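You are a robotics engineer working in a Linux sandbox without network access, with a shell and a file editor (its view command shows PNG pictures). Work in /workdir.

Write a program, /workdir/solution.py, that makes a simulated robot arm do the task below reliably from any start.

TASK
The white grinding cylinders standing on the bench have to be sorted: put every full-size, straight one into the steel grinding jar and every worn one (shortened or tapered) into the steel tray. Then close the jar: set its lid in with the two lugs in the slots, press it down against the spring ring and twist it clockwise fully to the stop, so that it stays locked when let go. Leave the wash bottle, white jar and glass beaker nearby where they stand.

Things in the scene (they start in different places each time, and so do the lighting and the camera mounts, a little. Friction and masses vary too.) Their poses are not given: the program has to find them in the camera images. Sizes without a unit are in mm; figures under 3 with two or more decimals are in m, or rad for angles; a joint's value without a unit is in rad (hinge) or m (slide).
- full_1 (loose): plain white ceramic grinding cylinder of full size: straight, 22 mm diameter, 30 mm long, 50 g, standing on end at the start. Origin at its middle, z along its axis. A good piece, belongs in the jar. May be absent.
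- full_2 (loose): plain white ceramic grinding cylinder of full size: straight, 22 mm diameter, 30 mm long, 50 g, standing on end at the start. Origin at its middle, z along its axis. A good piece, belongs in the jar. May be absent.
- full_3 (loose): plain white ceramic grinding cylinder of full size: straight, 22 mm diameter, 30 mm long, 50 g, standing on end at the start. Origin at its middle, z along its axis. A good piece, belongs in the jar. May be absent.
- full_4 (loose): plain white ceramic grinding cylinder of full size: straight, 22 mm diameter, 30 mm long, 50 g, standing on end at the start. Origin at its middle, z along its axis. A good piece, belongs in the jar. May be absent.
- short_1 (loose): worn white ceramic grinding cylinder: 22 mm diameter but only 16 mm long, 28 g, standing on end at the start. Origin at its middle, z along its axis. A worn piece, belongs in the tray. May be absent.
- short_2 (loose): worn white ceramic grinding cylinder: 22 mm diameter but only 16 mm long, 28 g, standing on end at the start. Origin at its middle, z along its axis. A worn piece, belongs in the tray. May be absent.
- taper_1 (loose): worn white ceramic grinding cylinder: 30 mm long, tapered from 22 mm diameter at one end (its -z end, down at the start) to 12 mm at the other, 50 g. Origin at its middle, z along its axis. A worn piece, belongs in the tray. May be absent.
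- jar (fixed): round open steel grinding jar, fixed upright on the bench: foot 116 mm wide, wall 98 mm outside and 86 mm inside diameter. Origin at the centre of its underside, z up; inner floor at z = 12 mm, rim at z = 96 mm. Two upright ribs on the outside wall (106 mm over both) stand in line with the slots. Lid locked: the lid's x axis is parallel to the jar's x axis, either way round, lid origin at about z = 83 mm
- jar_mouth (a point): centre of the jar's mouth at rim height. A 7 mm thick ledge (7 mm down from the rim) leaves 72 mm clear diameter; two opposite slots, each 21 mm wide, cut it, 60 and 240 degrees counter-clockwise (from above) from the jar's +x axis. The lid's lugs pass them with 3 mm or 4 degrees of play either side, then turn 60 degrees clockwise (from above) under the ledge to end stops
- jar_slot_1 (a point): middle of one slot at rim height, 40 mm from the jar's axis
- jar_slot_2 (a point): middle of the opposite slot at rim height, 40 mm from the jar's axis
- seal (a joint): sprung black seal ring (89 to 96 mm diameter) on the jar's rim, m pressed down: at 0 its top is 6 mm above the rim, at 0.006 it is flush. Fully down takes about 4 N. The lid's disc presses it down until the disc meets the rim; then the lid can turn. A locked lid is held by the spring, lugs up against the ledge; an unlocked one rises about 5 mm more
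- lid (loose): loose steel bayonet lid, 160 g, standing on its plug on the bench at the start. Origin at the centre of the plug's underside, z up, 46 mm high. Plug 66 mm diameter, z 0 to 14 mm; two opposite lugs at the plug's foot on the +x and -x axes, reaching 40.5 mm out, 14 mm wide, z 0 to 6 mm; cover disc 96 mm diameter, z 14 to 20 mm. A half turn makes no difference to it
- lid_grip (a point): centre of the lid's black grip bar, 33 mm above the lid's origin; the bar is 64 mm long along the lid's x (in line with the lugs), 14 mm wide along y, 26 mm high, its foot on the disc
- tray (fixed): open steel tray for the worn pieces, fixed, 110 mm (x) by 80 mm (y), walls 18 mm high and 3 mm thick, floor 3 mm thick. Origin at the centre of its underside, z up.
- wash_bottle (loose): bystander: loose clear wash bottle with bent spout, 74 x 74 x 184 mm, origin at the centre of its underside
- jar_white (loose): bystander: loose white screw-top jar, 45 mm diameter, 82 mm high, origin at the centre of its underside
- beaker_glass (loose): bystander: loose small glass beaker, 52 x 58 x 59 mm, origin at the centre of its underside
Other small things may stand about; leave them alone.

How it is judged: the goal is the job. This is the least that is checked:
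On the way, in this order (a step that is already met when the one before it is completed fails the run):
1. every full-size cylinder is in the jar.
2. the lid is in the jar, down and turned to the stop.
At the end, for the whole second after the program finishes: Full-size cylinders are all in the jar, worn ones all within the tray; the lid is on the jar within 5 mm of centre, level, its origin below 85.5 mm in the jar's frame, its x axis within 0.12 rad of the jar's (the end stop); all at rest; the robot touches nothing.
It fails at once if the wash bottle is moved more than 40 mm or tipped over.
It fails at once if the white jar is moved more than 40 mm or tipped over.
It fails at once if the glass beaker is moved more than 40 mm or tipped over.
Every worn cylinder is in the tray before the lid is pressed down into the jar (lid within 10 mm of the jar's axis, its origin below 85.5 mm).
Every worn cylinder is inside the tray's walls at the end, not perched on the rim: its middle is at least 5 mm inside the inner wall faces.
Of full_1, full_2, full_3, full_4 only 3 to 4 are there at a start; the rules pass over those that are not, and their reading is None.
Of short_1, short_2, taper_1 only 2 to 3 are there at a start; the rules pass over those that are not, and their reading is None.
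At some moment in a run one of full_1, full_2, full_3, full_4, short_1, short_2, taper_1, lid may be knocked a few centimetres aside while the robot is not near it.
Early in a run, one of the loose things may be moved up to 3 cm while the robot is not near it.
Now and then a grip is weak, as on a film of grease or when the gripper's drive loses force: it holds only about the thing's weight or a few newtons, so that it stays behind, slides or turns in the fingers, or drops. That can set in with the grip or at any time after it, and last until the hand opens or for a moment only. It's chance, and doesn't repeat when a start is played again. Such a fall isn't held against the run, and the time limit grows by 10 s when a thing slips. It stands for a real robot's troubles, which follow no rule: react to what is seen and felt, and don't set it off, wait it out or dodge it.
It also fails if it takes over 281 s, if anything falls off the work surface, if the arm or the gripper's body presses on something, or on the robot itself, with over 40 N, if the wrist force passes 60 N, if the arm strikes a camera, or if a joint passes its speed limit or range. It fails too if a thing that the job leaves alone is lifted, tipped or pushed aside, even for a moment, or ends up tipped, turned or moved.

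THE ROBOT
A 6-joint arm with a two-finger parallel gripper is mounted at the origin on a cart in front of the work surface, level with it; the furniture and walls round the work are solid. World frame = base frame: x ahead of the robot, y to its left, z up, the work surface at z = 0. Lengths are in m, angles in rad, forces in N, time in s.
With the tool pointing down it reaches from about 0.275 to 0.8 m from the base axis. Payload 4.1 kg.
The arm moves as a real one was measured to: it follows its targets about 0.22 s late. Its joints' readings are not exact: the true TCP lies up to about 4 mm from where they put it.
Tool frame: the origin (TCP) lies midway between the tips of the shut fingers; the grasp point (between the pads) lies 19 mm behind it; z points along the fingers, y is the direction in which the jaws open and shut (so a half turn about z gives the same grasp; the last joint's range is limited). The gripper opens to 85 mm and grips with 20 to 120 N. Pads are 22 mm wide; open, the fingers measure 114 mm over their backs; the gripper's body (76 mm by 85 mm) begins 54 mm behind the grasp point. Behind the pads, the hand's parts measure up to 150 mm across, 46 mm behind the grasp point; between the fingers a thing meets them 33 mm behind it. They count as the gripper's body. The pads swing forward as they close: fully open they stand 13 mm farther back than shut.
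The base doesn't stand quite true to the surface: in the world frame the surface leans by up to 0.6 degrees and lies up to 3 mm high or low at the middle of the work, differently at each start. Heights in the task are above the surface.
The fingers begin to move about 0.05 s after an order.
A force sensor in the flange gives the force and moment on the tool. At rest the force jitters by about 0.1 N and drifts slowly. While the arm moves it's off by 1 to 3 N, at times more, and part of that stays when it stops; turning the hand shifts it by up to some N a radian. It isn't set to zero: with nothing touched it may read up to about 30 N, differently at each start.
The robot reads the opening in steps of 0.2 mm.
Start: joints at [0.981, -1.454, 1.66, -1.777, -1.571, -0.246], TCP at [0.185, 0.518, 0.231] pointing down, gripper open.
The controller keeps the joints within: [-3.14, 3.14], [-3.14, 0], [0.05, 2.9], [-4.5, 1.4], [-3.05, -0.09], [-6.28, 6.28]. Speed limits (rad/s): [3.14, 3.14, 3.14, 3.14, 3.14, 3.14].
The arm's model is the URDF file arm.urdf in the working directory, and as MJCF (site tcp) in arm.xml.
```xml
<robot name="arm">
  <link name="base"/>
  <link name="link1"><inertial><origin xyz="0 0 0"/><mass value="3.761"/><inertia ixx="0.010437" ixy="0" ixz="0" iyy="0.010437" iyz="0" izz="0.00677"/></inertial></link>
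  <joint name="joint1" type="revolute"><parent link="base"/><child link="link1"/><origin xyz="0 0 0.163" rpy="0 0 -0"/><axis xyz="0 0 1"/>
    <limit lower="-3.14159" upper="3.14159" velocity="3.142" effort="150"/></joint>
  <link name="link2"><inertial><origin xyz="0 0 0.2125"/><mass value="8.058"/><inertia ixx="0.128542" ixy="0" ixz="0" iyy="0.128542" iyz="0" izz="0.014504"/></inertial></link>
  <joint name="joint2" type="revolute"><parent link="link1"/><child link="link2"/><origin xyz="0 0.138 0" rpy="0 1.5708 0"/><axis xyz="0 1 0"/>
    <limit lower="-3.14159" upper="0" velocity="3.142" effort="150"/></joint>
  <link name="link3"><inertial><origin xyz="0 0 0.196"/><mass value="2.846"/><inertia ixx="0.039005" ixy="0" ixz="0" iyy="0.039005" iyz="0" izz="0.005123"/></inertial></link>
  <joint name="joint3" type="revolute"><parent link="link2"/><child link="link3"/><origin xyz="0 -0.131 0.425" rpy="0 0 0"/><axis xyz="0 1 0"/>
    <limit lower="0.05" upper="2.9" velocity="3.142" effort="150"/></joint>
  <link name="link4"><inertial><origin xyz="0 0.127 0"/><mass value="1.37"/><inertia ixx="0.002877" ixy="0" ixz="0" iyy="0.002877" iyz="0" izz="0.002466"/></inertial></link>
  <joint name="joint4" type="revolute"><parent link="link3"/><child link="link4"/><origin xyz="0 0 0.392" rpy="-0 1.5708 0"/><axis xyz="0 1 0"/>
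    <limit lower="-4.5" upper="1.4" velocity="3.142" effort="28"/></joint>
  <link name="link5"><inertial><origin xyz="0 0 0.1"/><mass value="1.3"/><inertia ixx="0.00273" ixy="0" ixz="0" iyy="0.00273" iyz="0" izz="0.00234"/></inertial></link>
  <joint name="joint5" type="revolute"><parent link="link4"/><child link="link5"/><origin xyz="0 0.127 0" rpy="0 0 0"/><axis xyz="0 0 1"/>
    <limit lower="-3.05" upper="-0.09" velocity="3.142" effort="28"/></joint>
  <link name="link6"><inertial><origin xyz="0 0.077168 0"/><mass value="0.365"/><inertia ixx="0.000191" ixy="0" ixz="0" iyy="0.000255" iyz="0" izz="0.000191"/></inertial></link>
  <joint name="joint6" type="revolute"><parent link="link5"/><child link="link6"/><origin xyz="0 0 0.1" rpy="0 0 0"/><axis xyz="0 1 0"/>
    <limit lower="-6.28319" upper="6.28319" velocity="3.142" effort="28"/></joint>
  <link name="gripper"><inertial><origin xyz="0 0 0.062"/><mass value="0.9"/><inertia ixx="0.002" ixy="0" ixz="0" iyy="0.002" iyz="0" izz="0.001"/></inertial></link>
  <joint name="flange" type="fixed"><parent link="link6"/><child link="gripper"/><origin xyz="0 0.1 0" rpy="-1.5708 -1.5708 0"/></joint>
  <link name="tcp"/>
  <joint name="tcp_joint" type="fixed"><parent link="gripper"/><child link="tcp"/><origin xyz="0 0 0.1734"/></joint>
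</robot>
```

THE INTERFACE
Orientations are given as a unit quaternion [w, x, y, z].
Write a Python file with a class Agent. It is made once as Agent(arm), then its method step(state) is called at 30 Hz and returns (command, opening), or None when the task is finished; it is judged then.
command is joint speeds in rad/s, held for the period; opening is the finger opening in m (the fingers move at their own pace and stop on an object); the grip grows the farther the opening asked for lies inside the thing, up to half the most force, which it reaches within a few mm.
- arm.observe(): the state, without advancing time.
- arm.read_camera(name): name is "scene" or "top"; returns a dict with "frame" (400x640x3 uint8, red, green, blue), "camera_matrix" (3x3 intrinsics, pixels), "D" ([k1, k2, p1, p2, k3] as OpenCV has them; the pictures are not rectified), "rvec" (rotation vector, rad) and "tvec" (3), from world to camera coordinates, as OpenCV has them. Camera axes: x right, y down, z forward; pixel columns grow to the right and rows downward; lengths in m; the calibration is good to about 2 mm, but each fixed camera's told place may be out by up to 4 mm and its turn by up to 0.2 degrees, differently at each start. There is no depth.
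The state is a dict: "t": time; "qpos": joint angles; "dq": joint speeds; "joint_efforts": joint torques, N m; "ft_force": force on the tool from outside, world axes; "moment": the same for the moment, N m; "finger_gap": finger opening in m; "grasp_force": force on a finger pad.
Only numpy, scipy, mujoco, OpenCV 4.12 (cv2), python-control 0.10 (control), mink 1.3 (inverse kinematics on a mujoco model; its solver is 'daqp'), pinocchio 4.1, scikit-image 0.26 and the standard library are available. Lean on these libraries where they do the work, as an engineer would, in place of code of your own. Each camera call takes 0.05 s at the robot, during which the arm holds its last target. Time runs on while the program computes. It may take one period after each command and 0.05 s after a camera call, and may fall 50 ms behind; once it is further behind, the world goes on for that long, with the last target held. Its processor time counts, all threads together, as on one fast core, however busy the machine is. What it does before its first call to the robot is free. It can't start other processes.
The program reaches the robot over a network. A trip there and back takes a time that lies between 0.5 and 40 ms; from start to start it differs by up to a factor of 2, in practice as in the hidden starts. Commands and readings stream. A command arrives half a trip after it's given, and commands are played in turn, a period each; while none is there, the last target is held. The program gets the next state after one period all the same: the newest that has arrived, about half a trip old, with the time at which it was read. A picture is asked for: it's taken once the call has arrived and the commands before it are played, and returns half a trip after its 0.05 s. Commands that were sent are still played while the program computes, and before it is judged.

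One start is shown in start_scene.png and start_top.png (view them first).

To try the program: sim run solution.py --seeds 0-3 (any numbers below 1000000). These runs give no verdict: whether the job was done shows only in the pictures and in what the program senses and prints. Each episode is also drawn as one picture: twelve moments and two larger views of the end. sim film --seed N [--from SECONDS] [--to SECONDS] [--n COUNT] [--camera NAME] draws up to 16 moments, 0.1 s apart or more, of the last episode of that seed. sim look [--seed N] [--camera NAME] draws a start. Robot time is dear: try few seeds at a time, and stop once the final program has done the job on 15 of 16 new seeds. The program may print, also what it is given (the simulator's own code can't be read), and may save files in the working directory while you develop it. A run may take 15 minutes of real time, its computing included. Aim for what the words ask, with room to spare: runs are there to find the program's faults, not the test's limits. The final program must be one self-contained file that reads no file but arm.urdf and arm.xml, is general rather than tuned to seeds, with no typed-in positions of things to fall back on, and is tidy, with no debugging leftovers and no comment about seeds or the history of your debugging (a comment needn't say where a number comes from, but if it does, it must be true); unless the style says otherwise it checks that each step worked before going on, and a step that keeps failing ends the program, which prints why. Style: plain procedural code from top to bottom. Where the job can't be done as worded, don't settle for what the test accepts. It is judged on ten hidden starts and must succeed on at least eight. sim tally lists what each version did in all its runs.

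```bash
cd /workdir; ls -la; cat arm.xml; sim --help; nproc
```

View /workdir/start_scene.png

View /workdir/start_top.png

```text
total 872
drwxr-xr-x  3 agent agent   4096 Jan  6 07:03 .
drwxr-xr-x 23 root  root    4096 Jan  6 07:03 ..
-rw-r--r--  1 agent agent   2853 Jan  1  1970 arm.urdf
-rw-r--r--  1 agent agent   1908 Jan  1  1970 arm.xml
drwxr-xr-x  2 agent agent   4096 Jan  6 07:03 pics
-rw-r--r--  1 agent agent 473692 Jan  1  1970 start_scene.png
-rw-r--r--  1 agent agent 395109 Jan  1  1970 start_top.png
<mujoco model="arm">
  <compiler angle="radian" eulerseq="XYZ"/>
  <worldbody>
    <body name="link1" pos="0 0 0.163" euler="0 0 -0">
      <joint name="joint1" axis="0 0 1" range="-3.14159 3.14159" armature="2.92"/>
      <inertial pos="0 0 0" mass="3.761" fullinertia="0.010437 0.010437 0.00677 0 0 0"/>
      <body name="link2" pos="0 0.138 0" euler="0 1.5708 0">
        <joint name="joint2" axis="0 1 0" range="-3.14159 0" armature="2.92"/>
        <inertial pos="0 0 0.2125" mass="8.058" fullinertia="0.128542 0.128542 0.014504 0 0 0"/>
        <body name="link3" pos="0 -0.131 0.425" euler="0 0 0">
          <joint name="joint3" axis="0 1 0" range="0.05 2.9" armature="2.59"/>
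          <inertial pos="0 0 0.196" mass="2.846" fullinertia="0.039005 0.039005 0.005123 0 0 0"/>
          <body name="link4" pos="0 0 0.392" euler="-0 1.5708 0">
            <joint name="joint4" axis="0 1 0" range="-4.5 1.4" armature="0.302"/>
            <inertial pos="0 0.127 0" mass="1.37" fullinertia="0.002877 0.002877 0.002466 0 0 0"/>
            <body name="link5" pos="0 0.127 0" euler="0 0 0">
              <joint name="joint5" axis="0 0 1" range="-3.05 -0.09" armature="0.297"/>
              <inertial pos="0 0 0.1" mass="1.3" fullinertia="0.00273 0.00273 0.00234 0 0 0"/>
              <body name="link6" pos="0 0 0.1" euler="0 0 0">
                <joint name="joint6" axis="0 1 0" range="-6.28319 6.28319" armature="0.292"/>
                <inertial pos="0 0.077168 0" mass="0.365" fullinertia="0.000191 0.000255 0.000191 0 0 0"/>
                <body name="gripper" pos="0 0.1 0" euler="-1.5708 -1.5708 0">
                  <inertial pos="0 0 0.062" mass="0.9" diaginertia="0.002 0.002 0.001"/>
                  <site name="tcp" pos="0 0 0.1734"/>
                </body>
              </body>
            </body>
          </body>
        </body>
      </body>
    </body>
  </worldbody>
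</mujoco>usage: sim [-h] {run,look,film,tally} ...

positional arguments:
  {run,look,film,tally}

options:
  -h, --help            show this help message and exit
4
```

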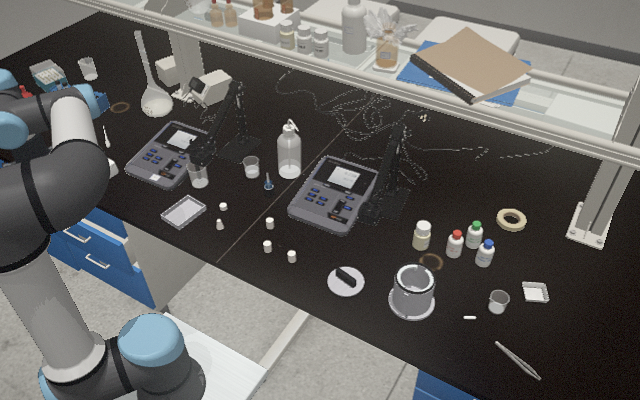

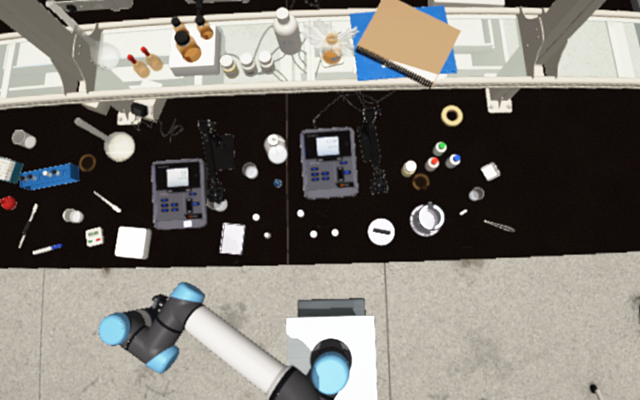

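```bash
cd /workdir; for c in run look film tally; do sim $c --help; done; ls pics; python3 -c "import cv2,mujoco,scipy;print(cv2.__version__,mujoco.__version__,scipy.__version__)"; python3 -c "import matplotlib"; sim tally
```

```text
usage: sim run [-h] [--seeds SEEDS] [--film] program

positional arguments:
  program

options:
  -h, --help     show this help message and exit
  --seeds SEEDS
  --film
usage: sim look [-h] [--seed SEED] [--camera CAMERA]

options:
  -h, --help       show this help message and exit
  --seed SEED
  --camera CAMERA
usage: sim film [-h] [--seed SEED] [--from START] [--to STOP] [--n N]
                [--camera CAMERA]

options:
  -h, --help       show this help message and exit
  --seed SEED
  --from START
  --to STOP
  --n N
  --camera CAMERA
usage: sim tally [-h] [program]

positional arguments:
  program

options:
  -h, --help  show this help message and exit
4.12.0 3.10.0 1.16.1
no runs yet
```

```bash
cd /workdir; mkdir -p d; cat > grab.py <<'E'
import numpy as np, pickle, time, os
class Agent:
    def __init__(s, arm):
        s.arm=arm
    def step(s, st):
        a=s.arm
        out={'st':st,'pics':[{n:a.read_camera(n) for n in ('scene','top')} for _ in range(4)]}
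        print(st)
        for n in ('scene','top'):
            print({k:v for k,v in out['pics'][0][n].items() if k!='frame'})
        i=len(os.listdir('/workdir/d'))
        pickle.dump(out,open('/workdir/d/g%d_%d.pkl'%(i,os.getpid()),'wb'))
        return None
E
time sim run grab.py --seeds 0-1; ls d pics; time sim look --seed 2; sim look --seed 2 --camera top
```

```text
seed 0: ran (1.76 s)
  peaks (forces smoothed over 0.04 s; joint_speed as a share of its limit): {'wrist_N': 0.02, 'joint_speed': 0.0}
  printed:
    {'t': 0.0, 'qpos': array([ 0.98088 , -1.453512,  1.660044, -1.777296, -1.5708  , -0.246156]), 'dq': array([ 3.01542037e-04, -3.01356257e-04, -7.91310078e-04, -3.25232643e-04,
           -6.66747400e-04,  8.13939567e-05]), 'joint_efforts': array([-1.68622373e-02, -2.81227627e+01, -2.26442441e+01, -2.51338687e+00,
           -5.40490087e-03,  2.87488580e-03]), 'ft_force': array([  5.54041958,  10.44571185, -17.48361887]), 'moment': array([ 0.26043813, -0.32968577, -0.11305255]), 'grasp_force': 0.0, 'finger_gap': 0.08536}
    {'camera_matrix': array([[535.1191272 ,   0.        , 317.81957251],
           [  0.        , 535.1191272 , 207.40096888],
           [  0.        ,   0.        ,   1.        ]]), 'D': array([0.00579003, 0.        , 0.        , 0.        , 0.        ]), 'rvec': array([ 2.07579209, -1.16836286,  0.46420884]), 'tvec': array([-0.33267165,  0.39481936,  1.21366872])}
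    {'camera_matrix': array([[413.95282772,   0.        , 326.75766874],
           [  0.        , 413.95282772, 196.92270415],
           [  0.        ,   0.        ,   1.        ]]), 'D': array([-0.09697805,  0.        ,  0.        ,  0.        ,  0.        ]), 'rvec': array([ 2.12023634, -2.11243216,  0.20537638]), 'tvec': array([-0.00659764,  0.61107264,  1.42251538])}
seed 1: ran (1.73 s)
  peaks (forces smoothed over 0.04 s; joint_speed as a share of its limit): {'wrist_N': 0.02, 'joint_speed': 0.0}
  printed:
    {'t': 0.0, 'qpos': array([ 0.980904, -1.453488,  1.660008, -1.77732 , -1.570788, -0.246084]), 'dq': array([-1.62256958e-04, -5.36777252e-06, -7.03948837e-04, -4.16948284e-04,
            7.31493927e-04,  8.81012101e-04]), 'joint_efforts': array([-2.65837371e-01, -2.77590481e+01, -2.26966534e+01, -2.52782138e+00,
           -2.94982859e-03,  6.75863344e-03]), 'ft_force': array([  1.49946266, -10.10292003,  -4.5122922 ]), 'moment': array([-0.10011277,  0.04474096, -0.11322838]), 'grasp_force': 0.0, 'finger_gap': 0.08536}
    {'camera_matrix': array([[535.1191272 ,   0.        , 317.81957251],
           [  0.        , 535.1191272 , 207.40096888],
           [  0.        ,   0.        ,   1.        ]]), 'D': array([0.00579003, 0.        , 0.        , 0.        , 0.        ]), 'rvec': array([ 2.09511042, -1.14532776,  0.47903423]), 'tvec': array([-0.33925507,  0.41590799,  1.19775963])}
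    {'camera_matrix': array([[413.95282772,   0.        , 326.75766874],
           [  0.        , 413.95282772, 196.92270415],
           [  0.        ,   0.        ,   1.        ]]), 'D': array([-0.09697805,  0.        ,  0.        ,  0.        ,  0.        ]), 'rvec': array([ 2.11715754, -2.15712702,  0.18483761]), 'tvec': array([-0.01250236,  0.58152226,  1.43432544])}
2 run
d:
g0_974.pkl
g1_975.pkl

pics:
picture: /workdir/pics/look_1.png
picture: /workdir/pics/look_2.png

real	0m13.573s
user	0m0.025s
sys	0m0.013s

real	0m4.069s
user	0m0.033s
sys	0m0.017s
```

```bash
cd /workdir; cat > v.py <<'E'
import pickle,glob,cv2,numpy as np
for i,f in enumerate(sorted(glob.glob('d/g*.pkl'))):
    o=pickle.load(open(f,'rb'))
    ims=[]
    for n,b in (('scene',(140,470,150,340)),('top',(200,470,130,270))):
        c=o['pics'][0][n]
        R=cv2.Rodrigues(c['rvec'])[0]; print(n,-R.T@c['tvec'],R[2])
        fr=np.array([p[n]['frame'] for p in o['pics']]).astype(float)
        print('noise',fr.std(0,ddof=1).mean(), fr.std(0,ddof=1)[fr.mean(0)>150].mean(),fr.mean((1,2,3)))
        im=c['frame'][b[2]:b[3],b[0]:b[1],::-1]
        s=1650/(b[1]-b[0])
        ims.append(cv2.resize(im,(1650,int(im.shape[0]*s)),interpolation=cv2.INTER_NEAREST))
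    cv2.imwrite('pics/z%d.png'%i,np.vstack(ims))
E
python3 v.py; python3 -c "
import cv2
for i in (1,2): print(cv2.imread('pics/look_%d.png'%i).shape)"
```

View /workdir/pics/z0.png

View /workdir/pics/z1.png

```text
scene [-0.29526484 -0.60422573  1.12713421] [ 0.60319783  0.39545718 -0.69265142]
noise 2.961685094278984 1.1526920290208293 [94.90630078 94.94771224 94.92484245 94.93746094]
top [ 0.33544867 -0.01218906  1.51093995] [ 0.16571393 -0.00754328 -0.98614502]
noise 1.0537312729974797 0.6931348127123929 [114.2775638  114.27750651 114.27852995 114.279625  ]
scene [-0.31968053 -0.62885308  1.11440238] [ 0.6027372   0.39899389 -0.69102224]
noise 2.4156967758259076 1.1391412007471624 [98.78083073 98.77251042 98.78591667 98.77288802]
top [ 0.3209585  -0.01000007  1.514559  ] [ 0.19565691  0.00381412 -0.98066499]
noise 1.0233074560711348 0.6894920259555195 [115.8058151  115.80344271 115.80121745 115.80244141]
(400, 640, 3)
(400, 640, 3)
```

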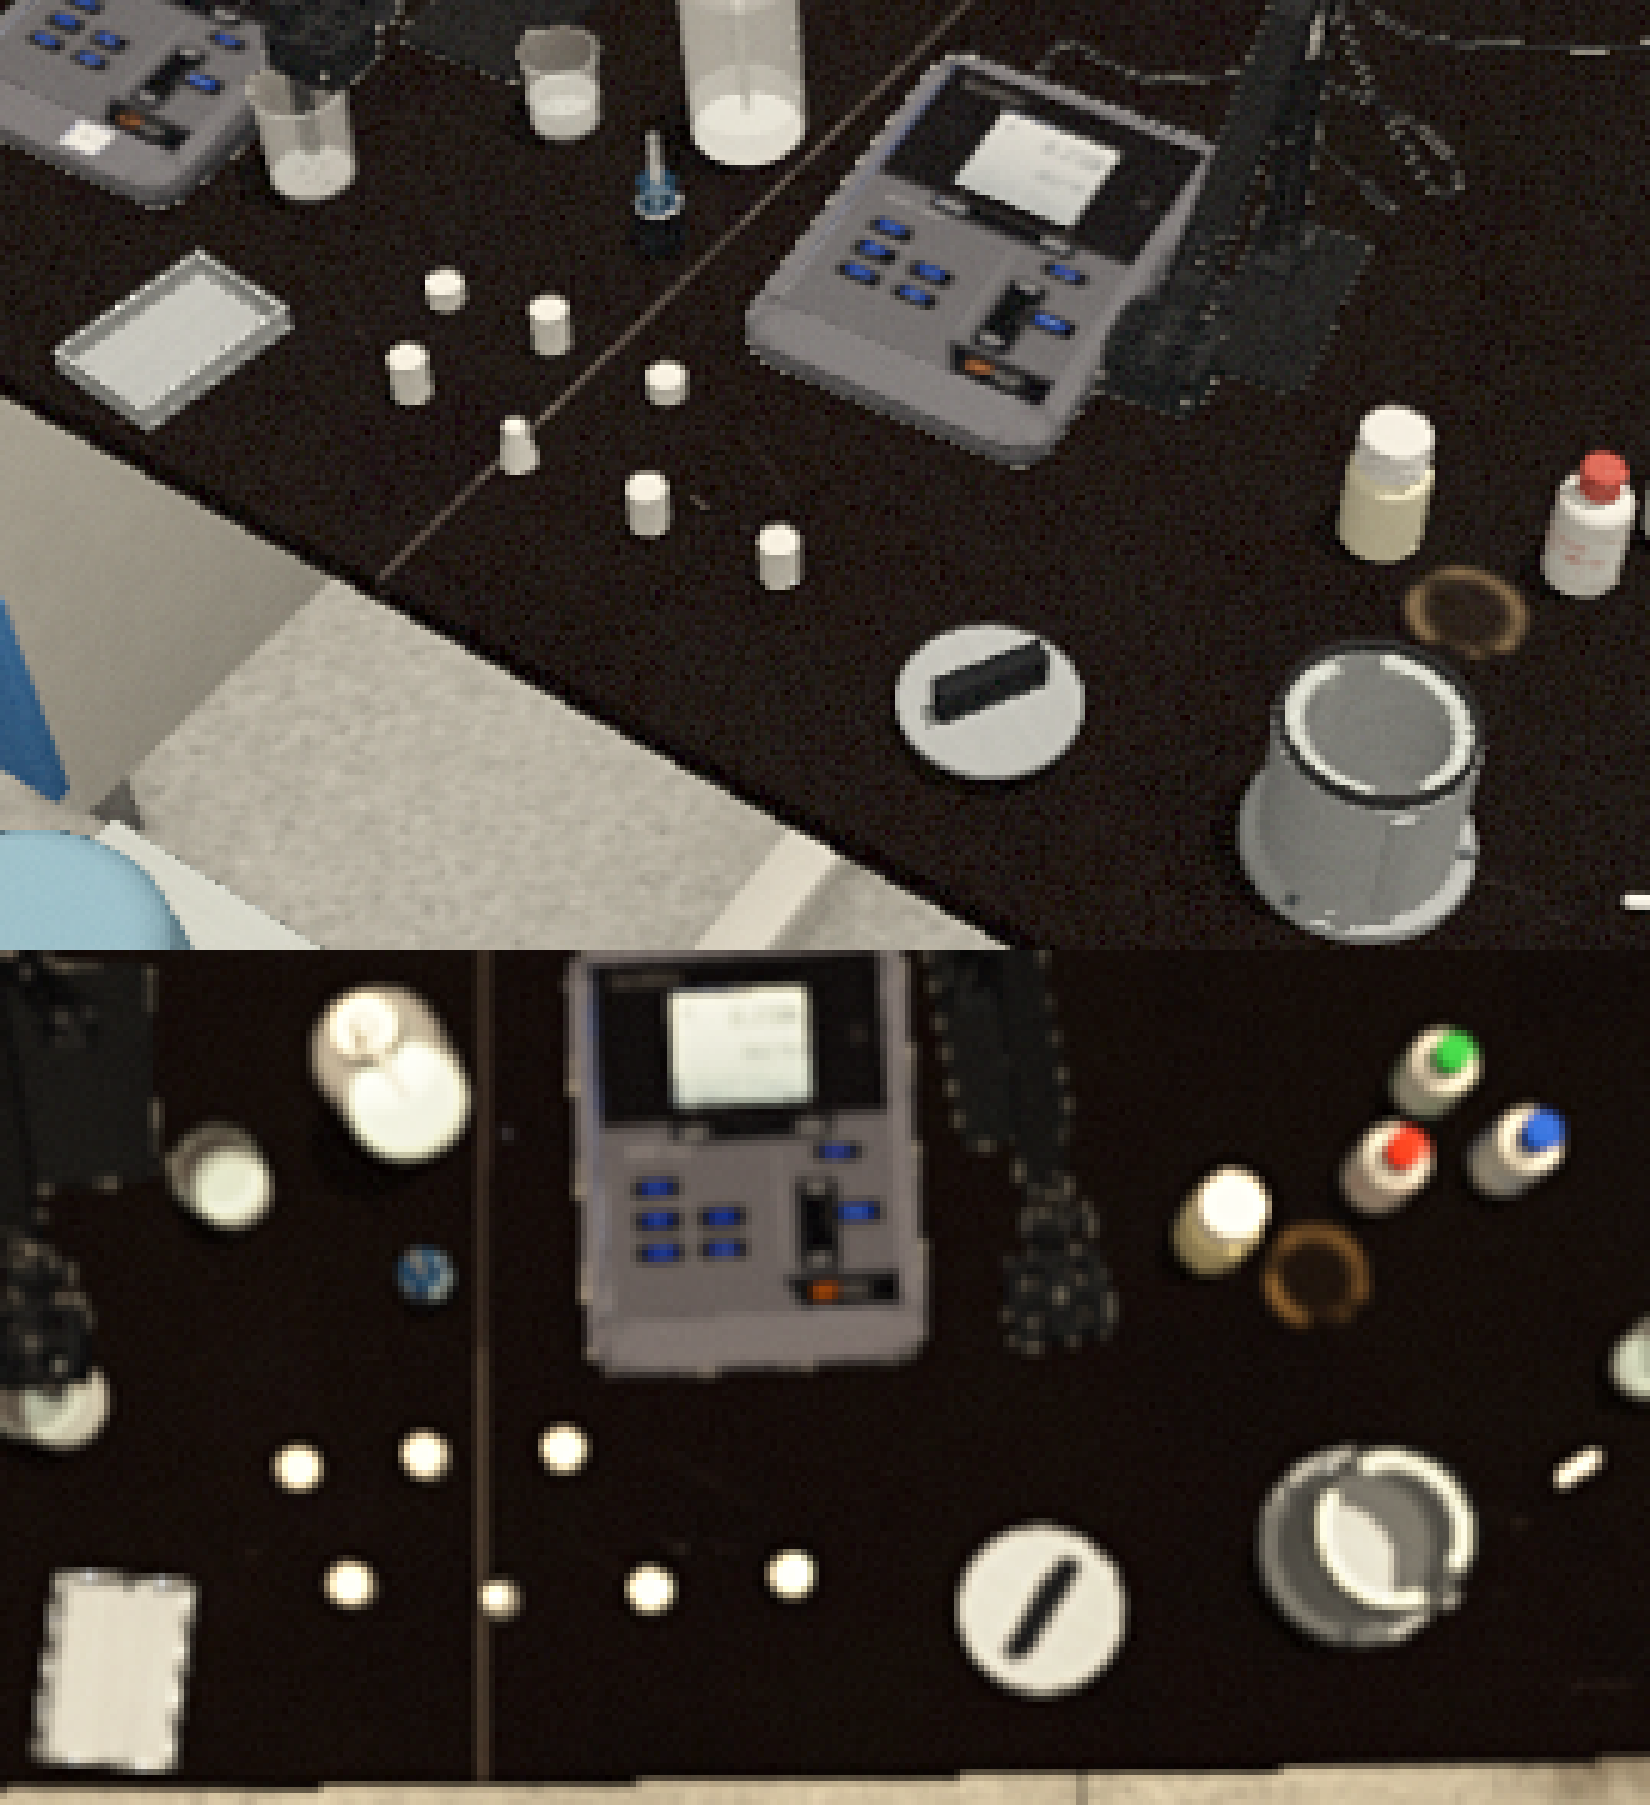

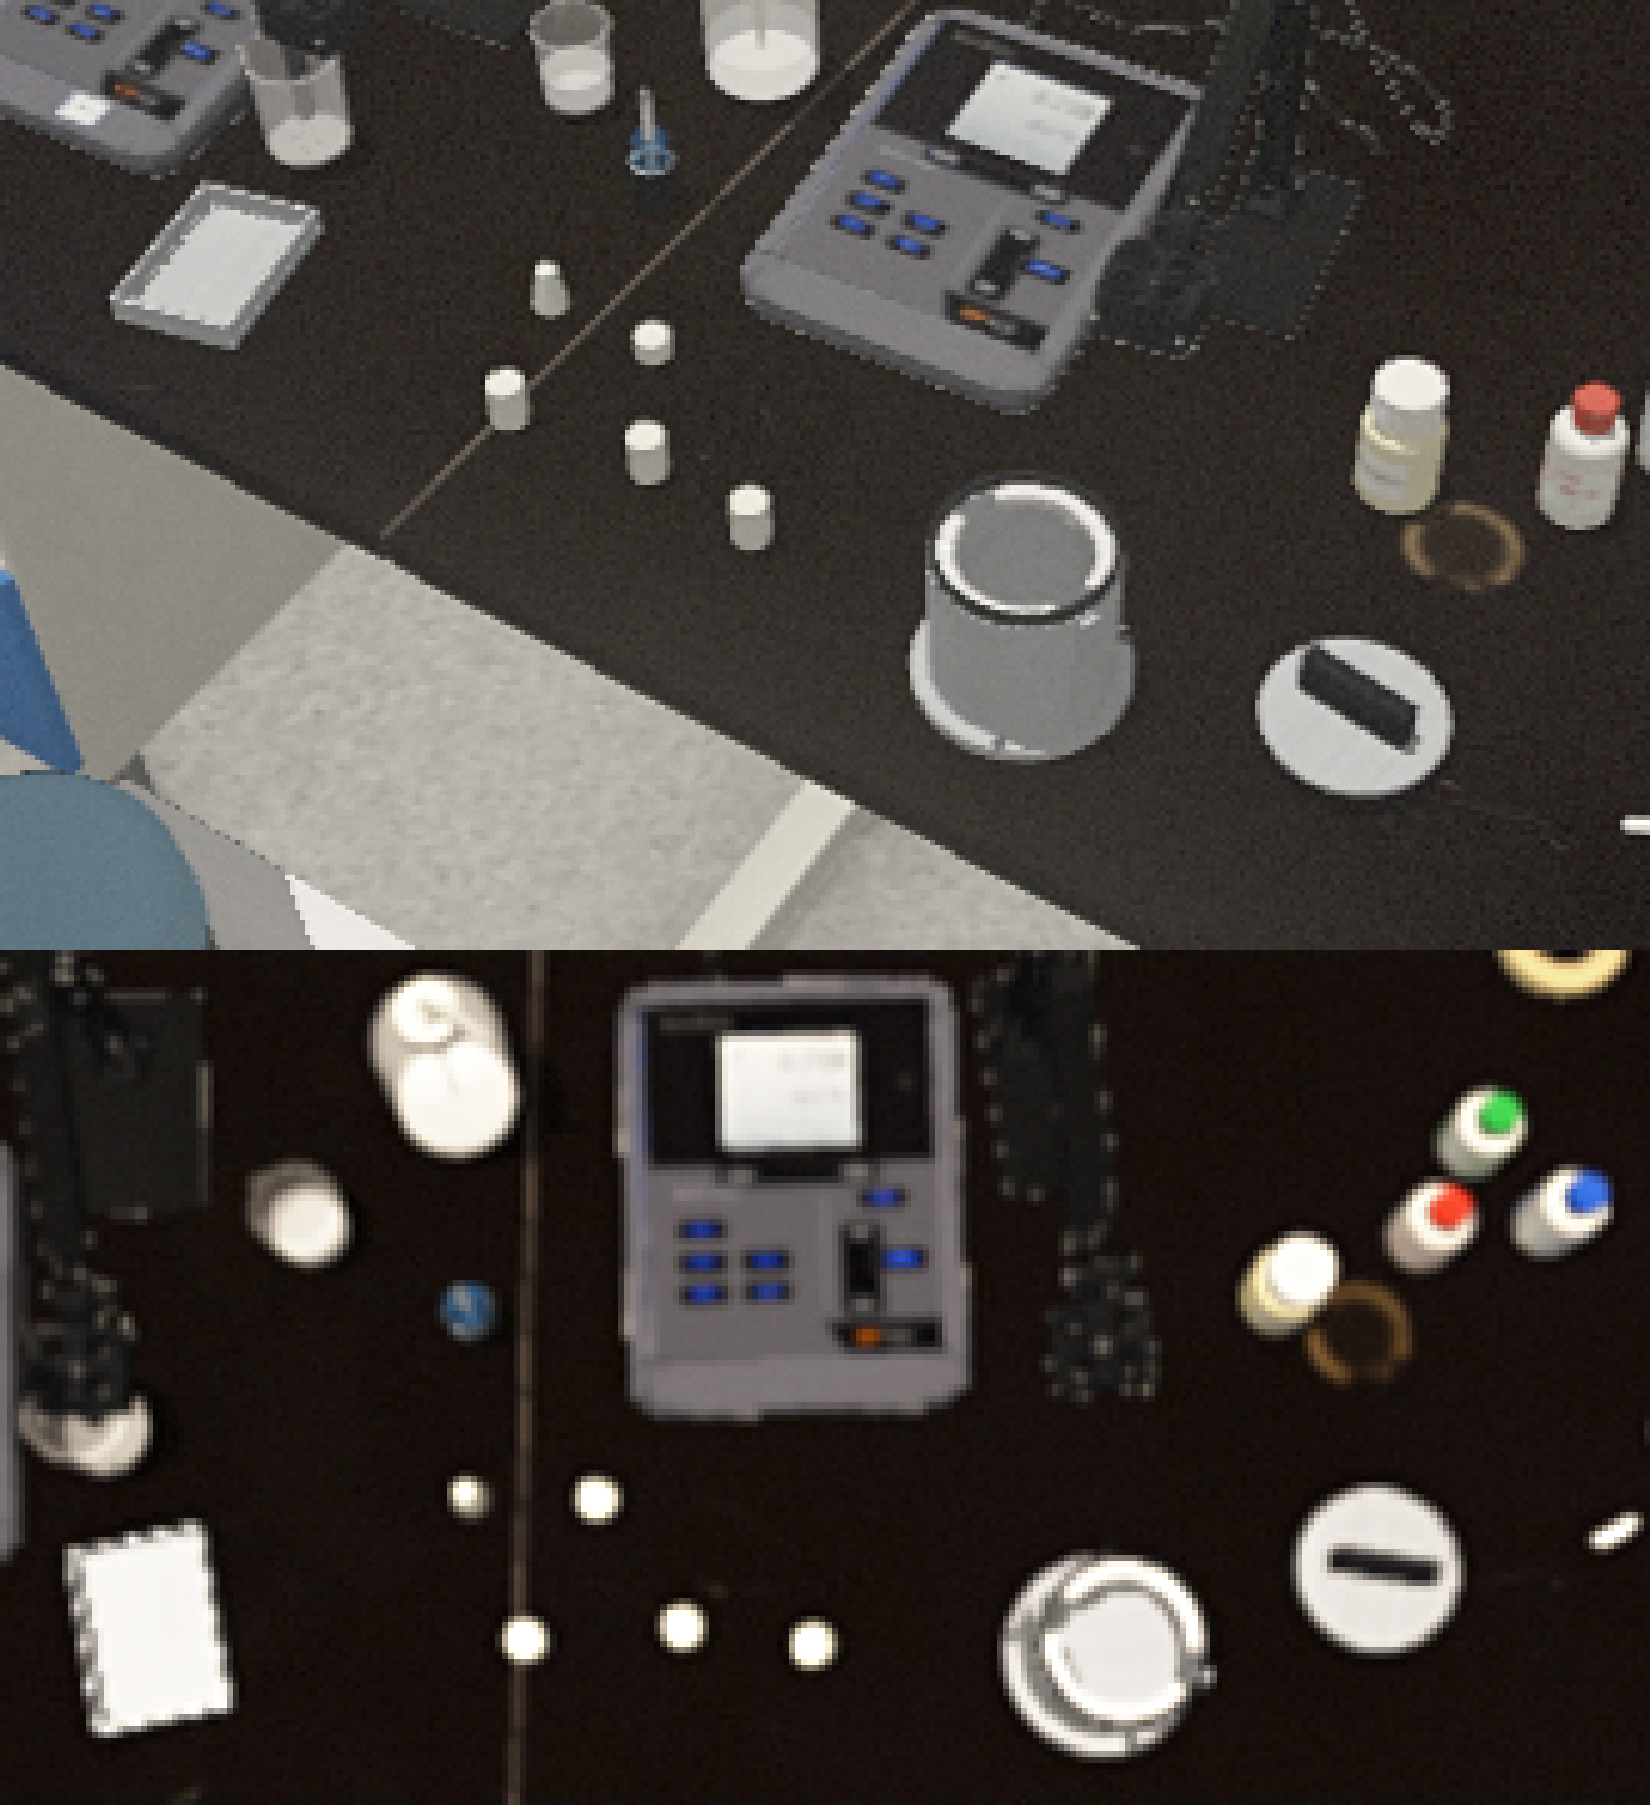

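```bash
cd /workdir; sed -i '/print/d;/for n in (.scene.,.top.):$/d;s/range(4)/range(3)/' grab.py; sed -i "s/g%d_%d/g%02d_%d/" grab.py; mv d/g0_* d/g00_0.pkl; mv d/g1_* d/g01_0.pkl; cat grab.py; for s in 2 3 4 5 6 7 8 9 10 11 12 13; do sim run grab.py --seeds $s | head -1; done; ls d
cat > v2.py <<'E'
import pickle,glob,cv2,numpy as np
def ortho(c,z=0.0,res=0.0015):
    xs=np.arange(0.72,0.25,-res); ys=np.arange(0.55,-0.6,-res)
    X,Y=np.meshgrid(xs,ys,indexing='ij')
    P=np.stack([X,Y,0*X+z],-1).reshape(-1,3)
    uv=cv2.projectPoints(P,c['rvec'],c['tvec'],c['camera_matrix'],c['D'])[0].reshape(*X.shape,2).astype('f4')
    im=cv2.remap(c['frame'][...,::-1].copy(),uv[...,0],uv[...,1],cv2.INTER_CUBIC)
    for x in np.arange(0.3,0.71,0.1):
        for y in np.arange(-0.5,0.51,0.1):
            cv2.circle(im,(int((0.55-y)/res),int((0.72-x)/res)),1,(0,255,0) if abs(y)>.01 else (0,0,255),-1)
    return im
ims=[ortho(pickle.load(open(f,'rb'))['pics'][0]['top']) for f in sorted(glob.glob('d/g*.pkl'))]
cv2.imwrite('pics/o.png',np.vstack([np.hstack(ims[i:i+2]) for i in range(0,len(ims),2)]))
E
python3 v2.py
```

View /workdir/pics/o.png

```text
import numpy as np, pickle, time, os
class Agent:
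    def __init__(s, arm):
        s.arm=arm
    def step(s, st):
        a=s.arm
        out={'st':st,'pics':[{n:a.read_camera(n) for n in ('scene','top')} for _ in range(3)]}
        i=len(os.listdir('/workdir/d'))
        pickle.dump(out,open('/workdir/d/g%02d_%d.pkl'%(i,os.getpid()),'wb'))
        return None
seed 2: ran (1.62 s)
seed 3: ran (1.63 s)
seed 4: ran (1.63 s)
seed 5: ran (1.64 s)
seed 6: ran (1.63 s)
seed 7: ran (1.63 s)
seed 8: ran (1.64 s)
seed 9: ran (1.64 s)
seed 10: ran (1.62 s)
seed 11: ran (1.64 s)
seed 12: ran (1.64 s)
seed 13: ran (1.65 s)
g00_0.pkl
g01_0.pkl
g02_1067.pkl
g03_1080.pkl
g04_1093.pkl
g05_1106.pkl
g06_1119.pkl
g07_1132.pkl
g08_1145.pkl
g09_1158.pkl
g10_1171.pkl
g11_1184.pkl
g12_1197.pkl
g13_1210.pkl
```

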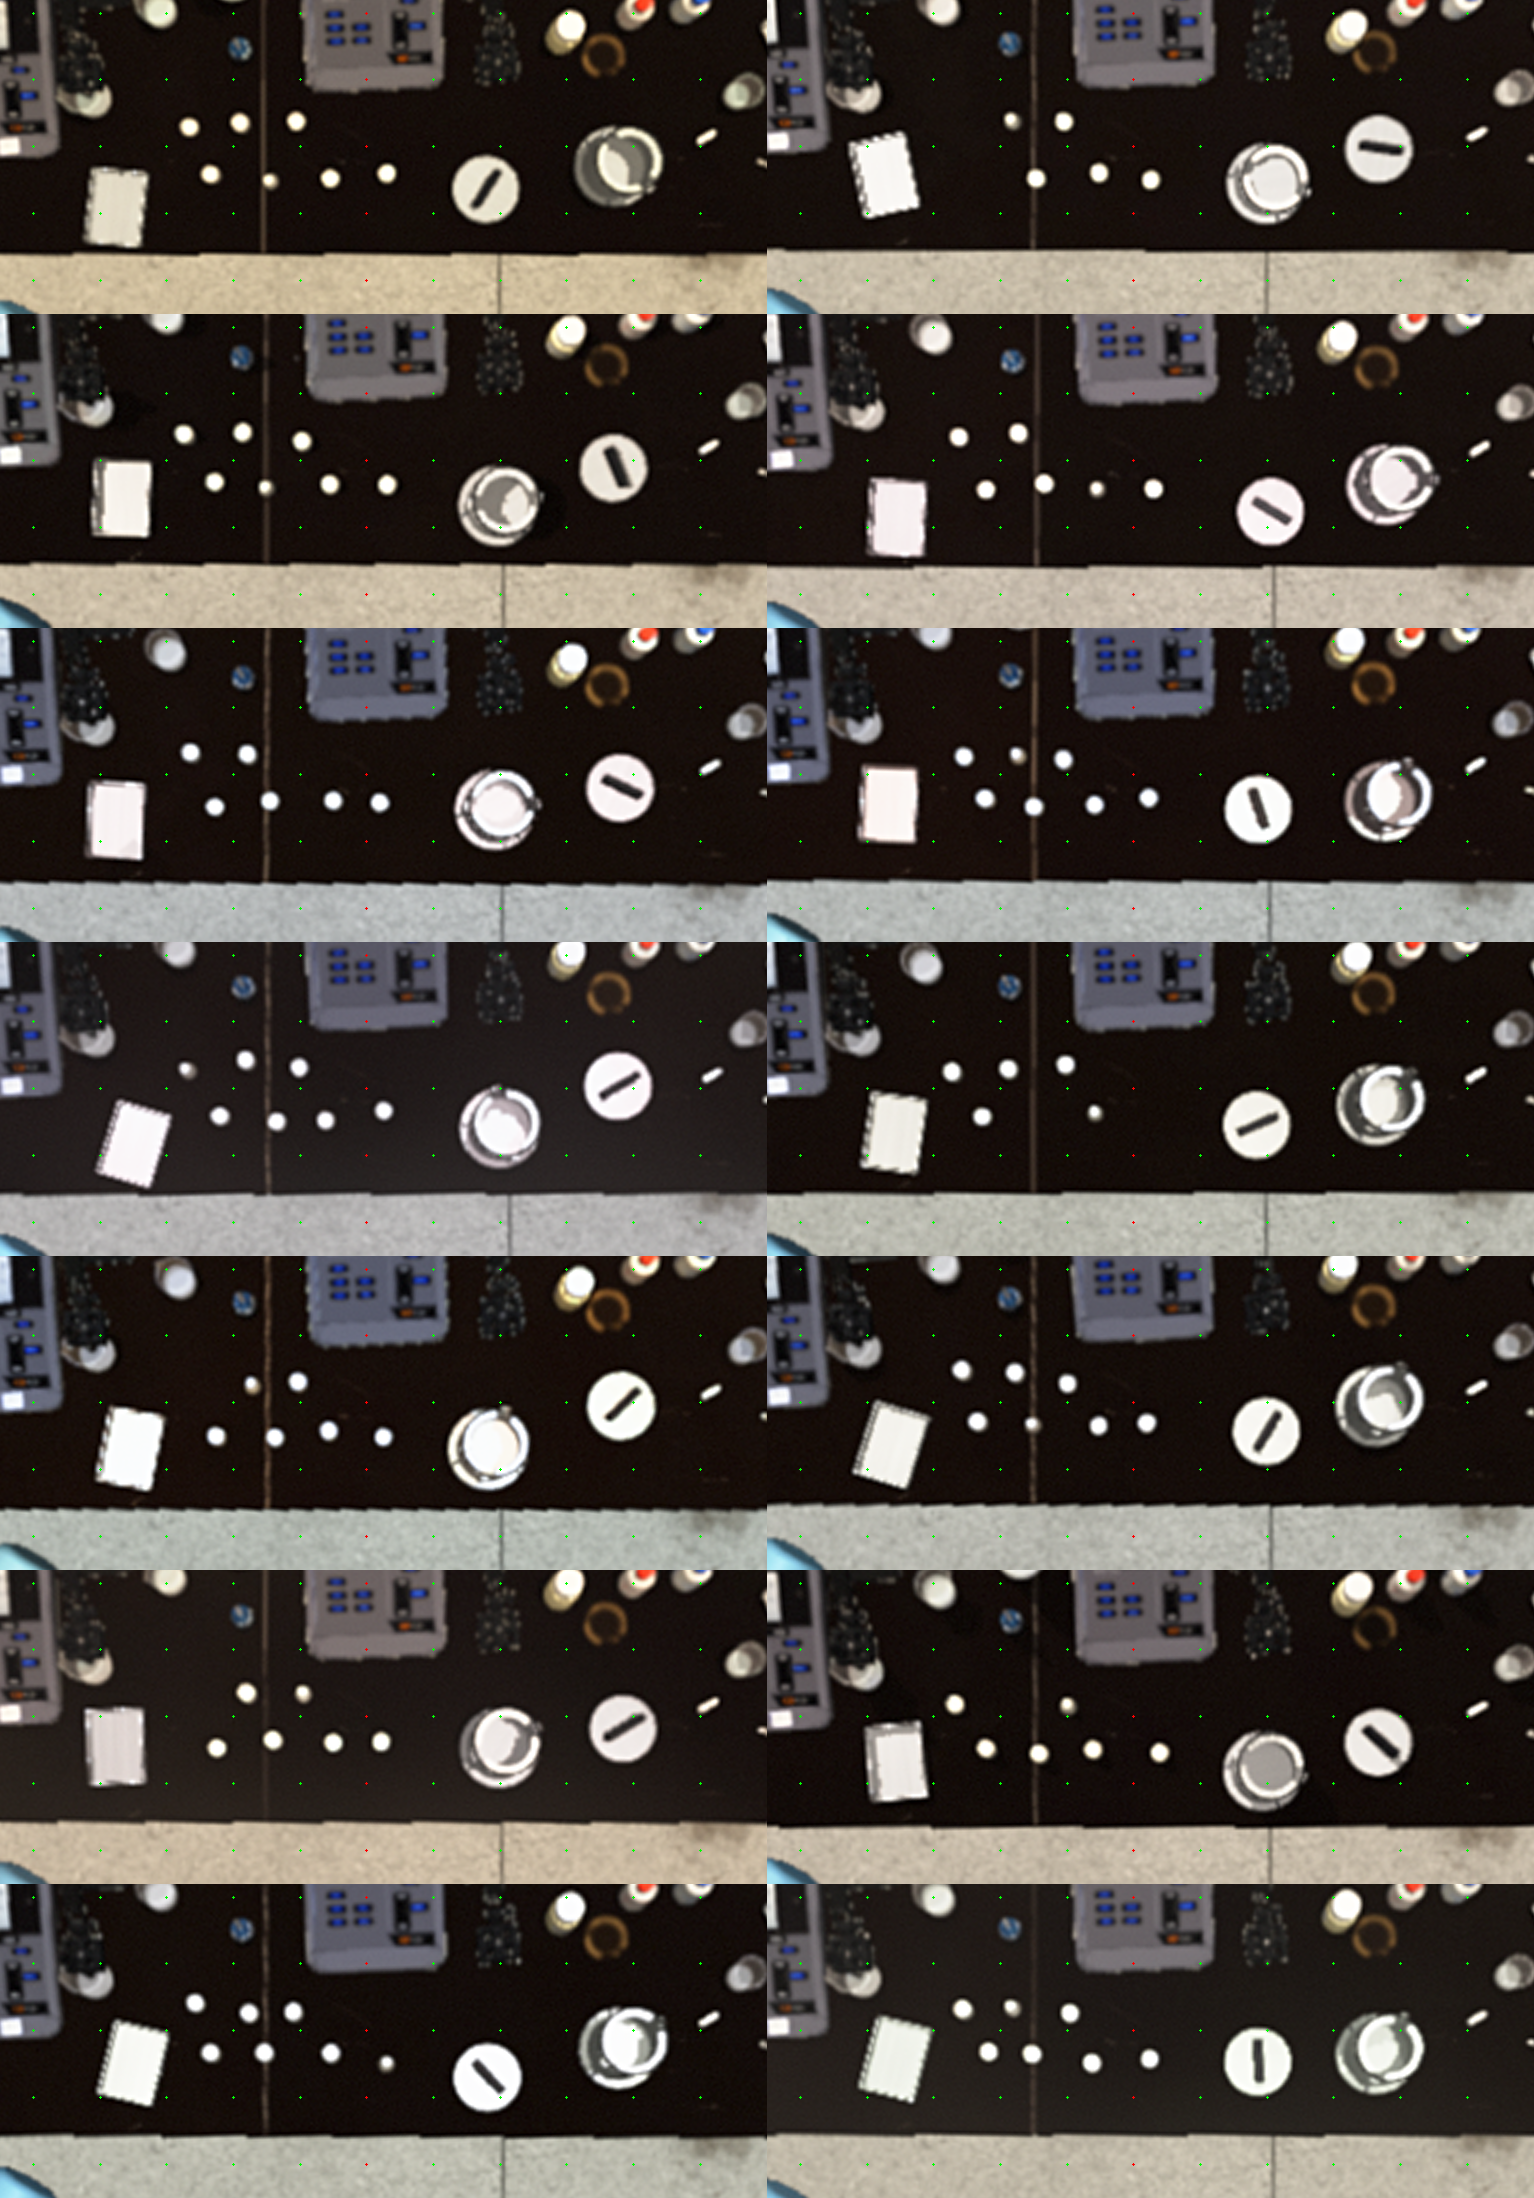

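```bash
cd /workdir; cat > v3.py <<'E'
import pickle,glob,cv2,numpy as np
def ortho(c,cx,cy,z,res=0.0005,h=0.065):
    xs=cx-np.arange(-h,h,res); ys=cy-np.arange(-h,h,res)
    X,Y=np.meshgrid(xs,ys,indexing='ij')
    P=np.stack([X,Y,0*X+z],-1).reshape(-1,3)
    uv=cv2.projectPoints(P,c['rvec'],c['tvec'],c['camera_matrix'],c['D'])[0].reshape(*X.shape,2).astype('f4')
    return cv2.remap(c['frame'][...,::-1].copy(),uv[...,0],uv[...,1],cv2.INTER_CUBIC)
J=[(.475,-.372),(.445,-.197),(.432,-.195),(.465,-.378),(.447,-.19),(.46,-.375),(.442,-.195),(.473,-.365),(.432,-.18),(.495,-.36),(.453,-.197),(.42,-.19),(.475,-.378),(.467,-.362)]
ims=[]
for f,j in zip(sorted(glob.glob('d/g*.pkl')),J):
    p=pickle.load(open(f,'rb'))['pics'][0]
    ims.append(np.hstack([ortho(p[n],*j,.096) for n in('top','scene')]))
ims.append(ims[0]*0)
cv2.imwrite('pics/o.png',np.vstack([np.hstack(ims[i:i+3]) for i in range(0,15,3)]))
E
python3 v3.py
```

View /workdir/pics/o.png

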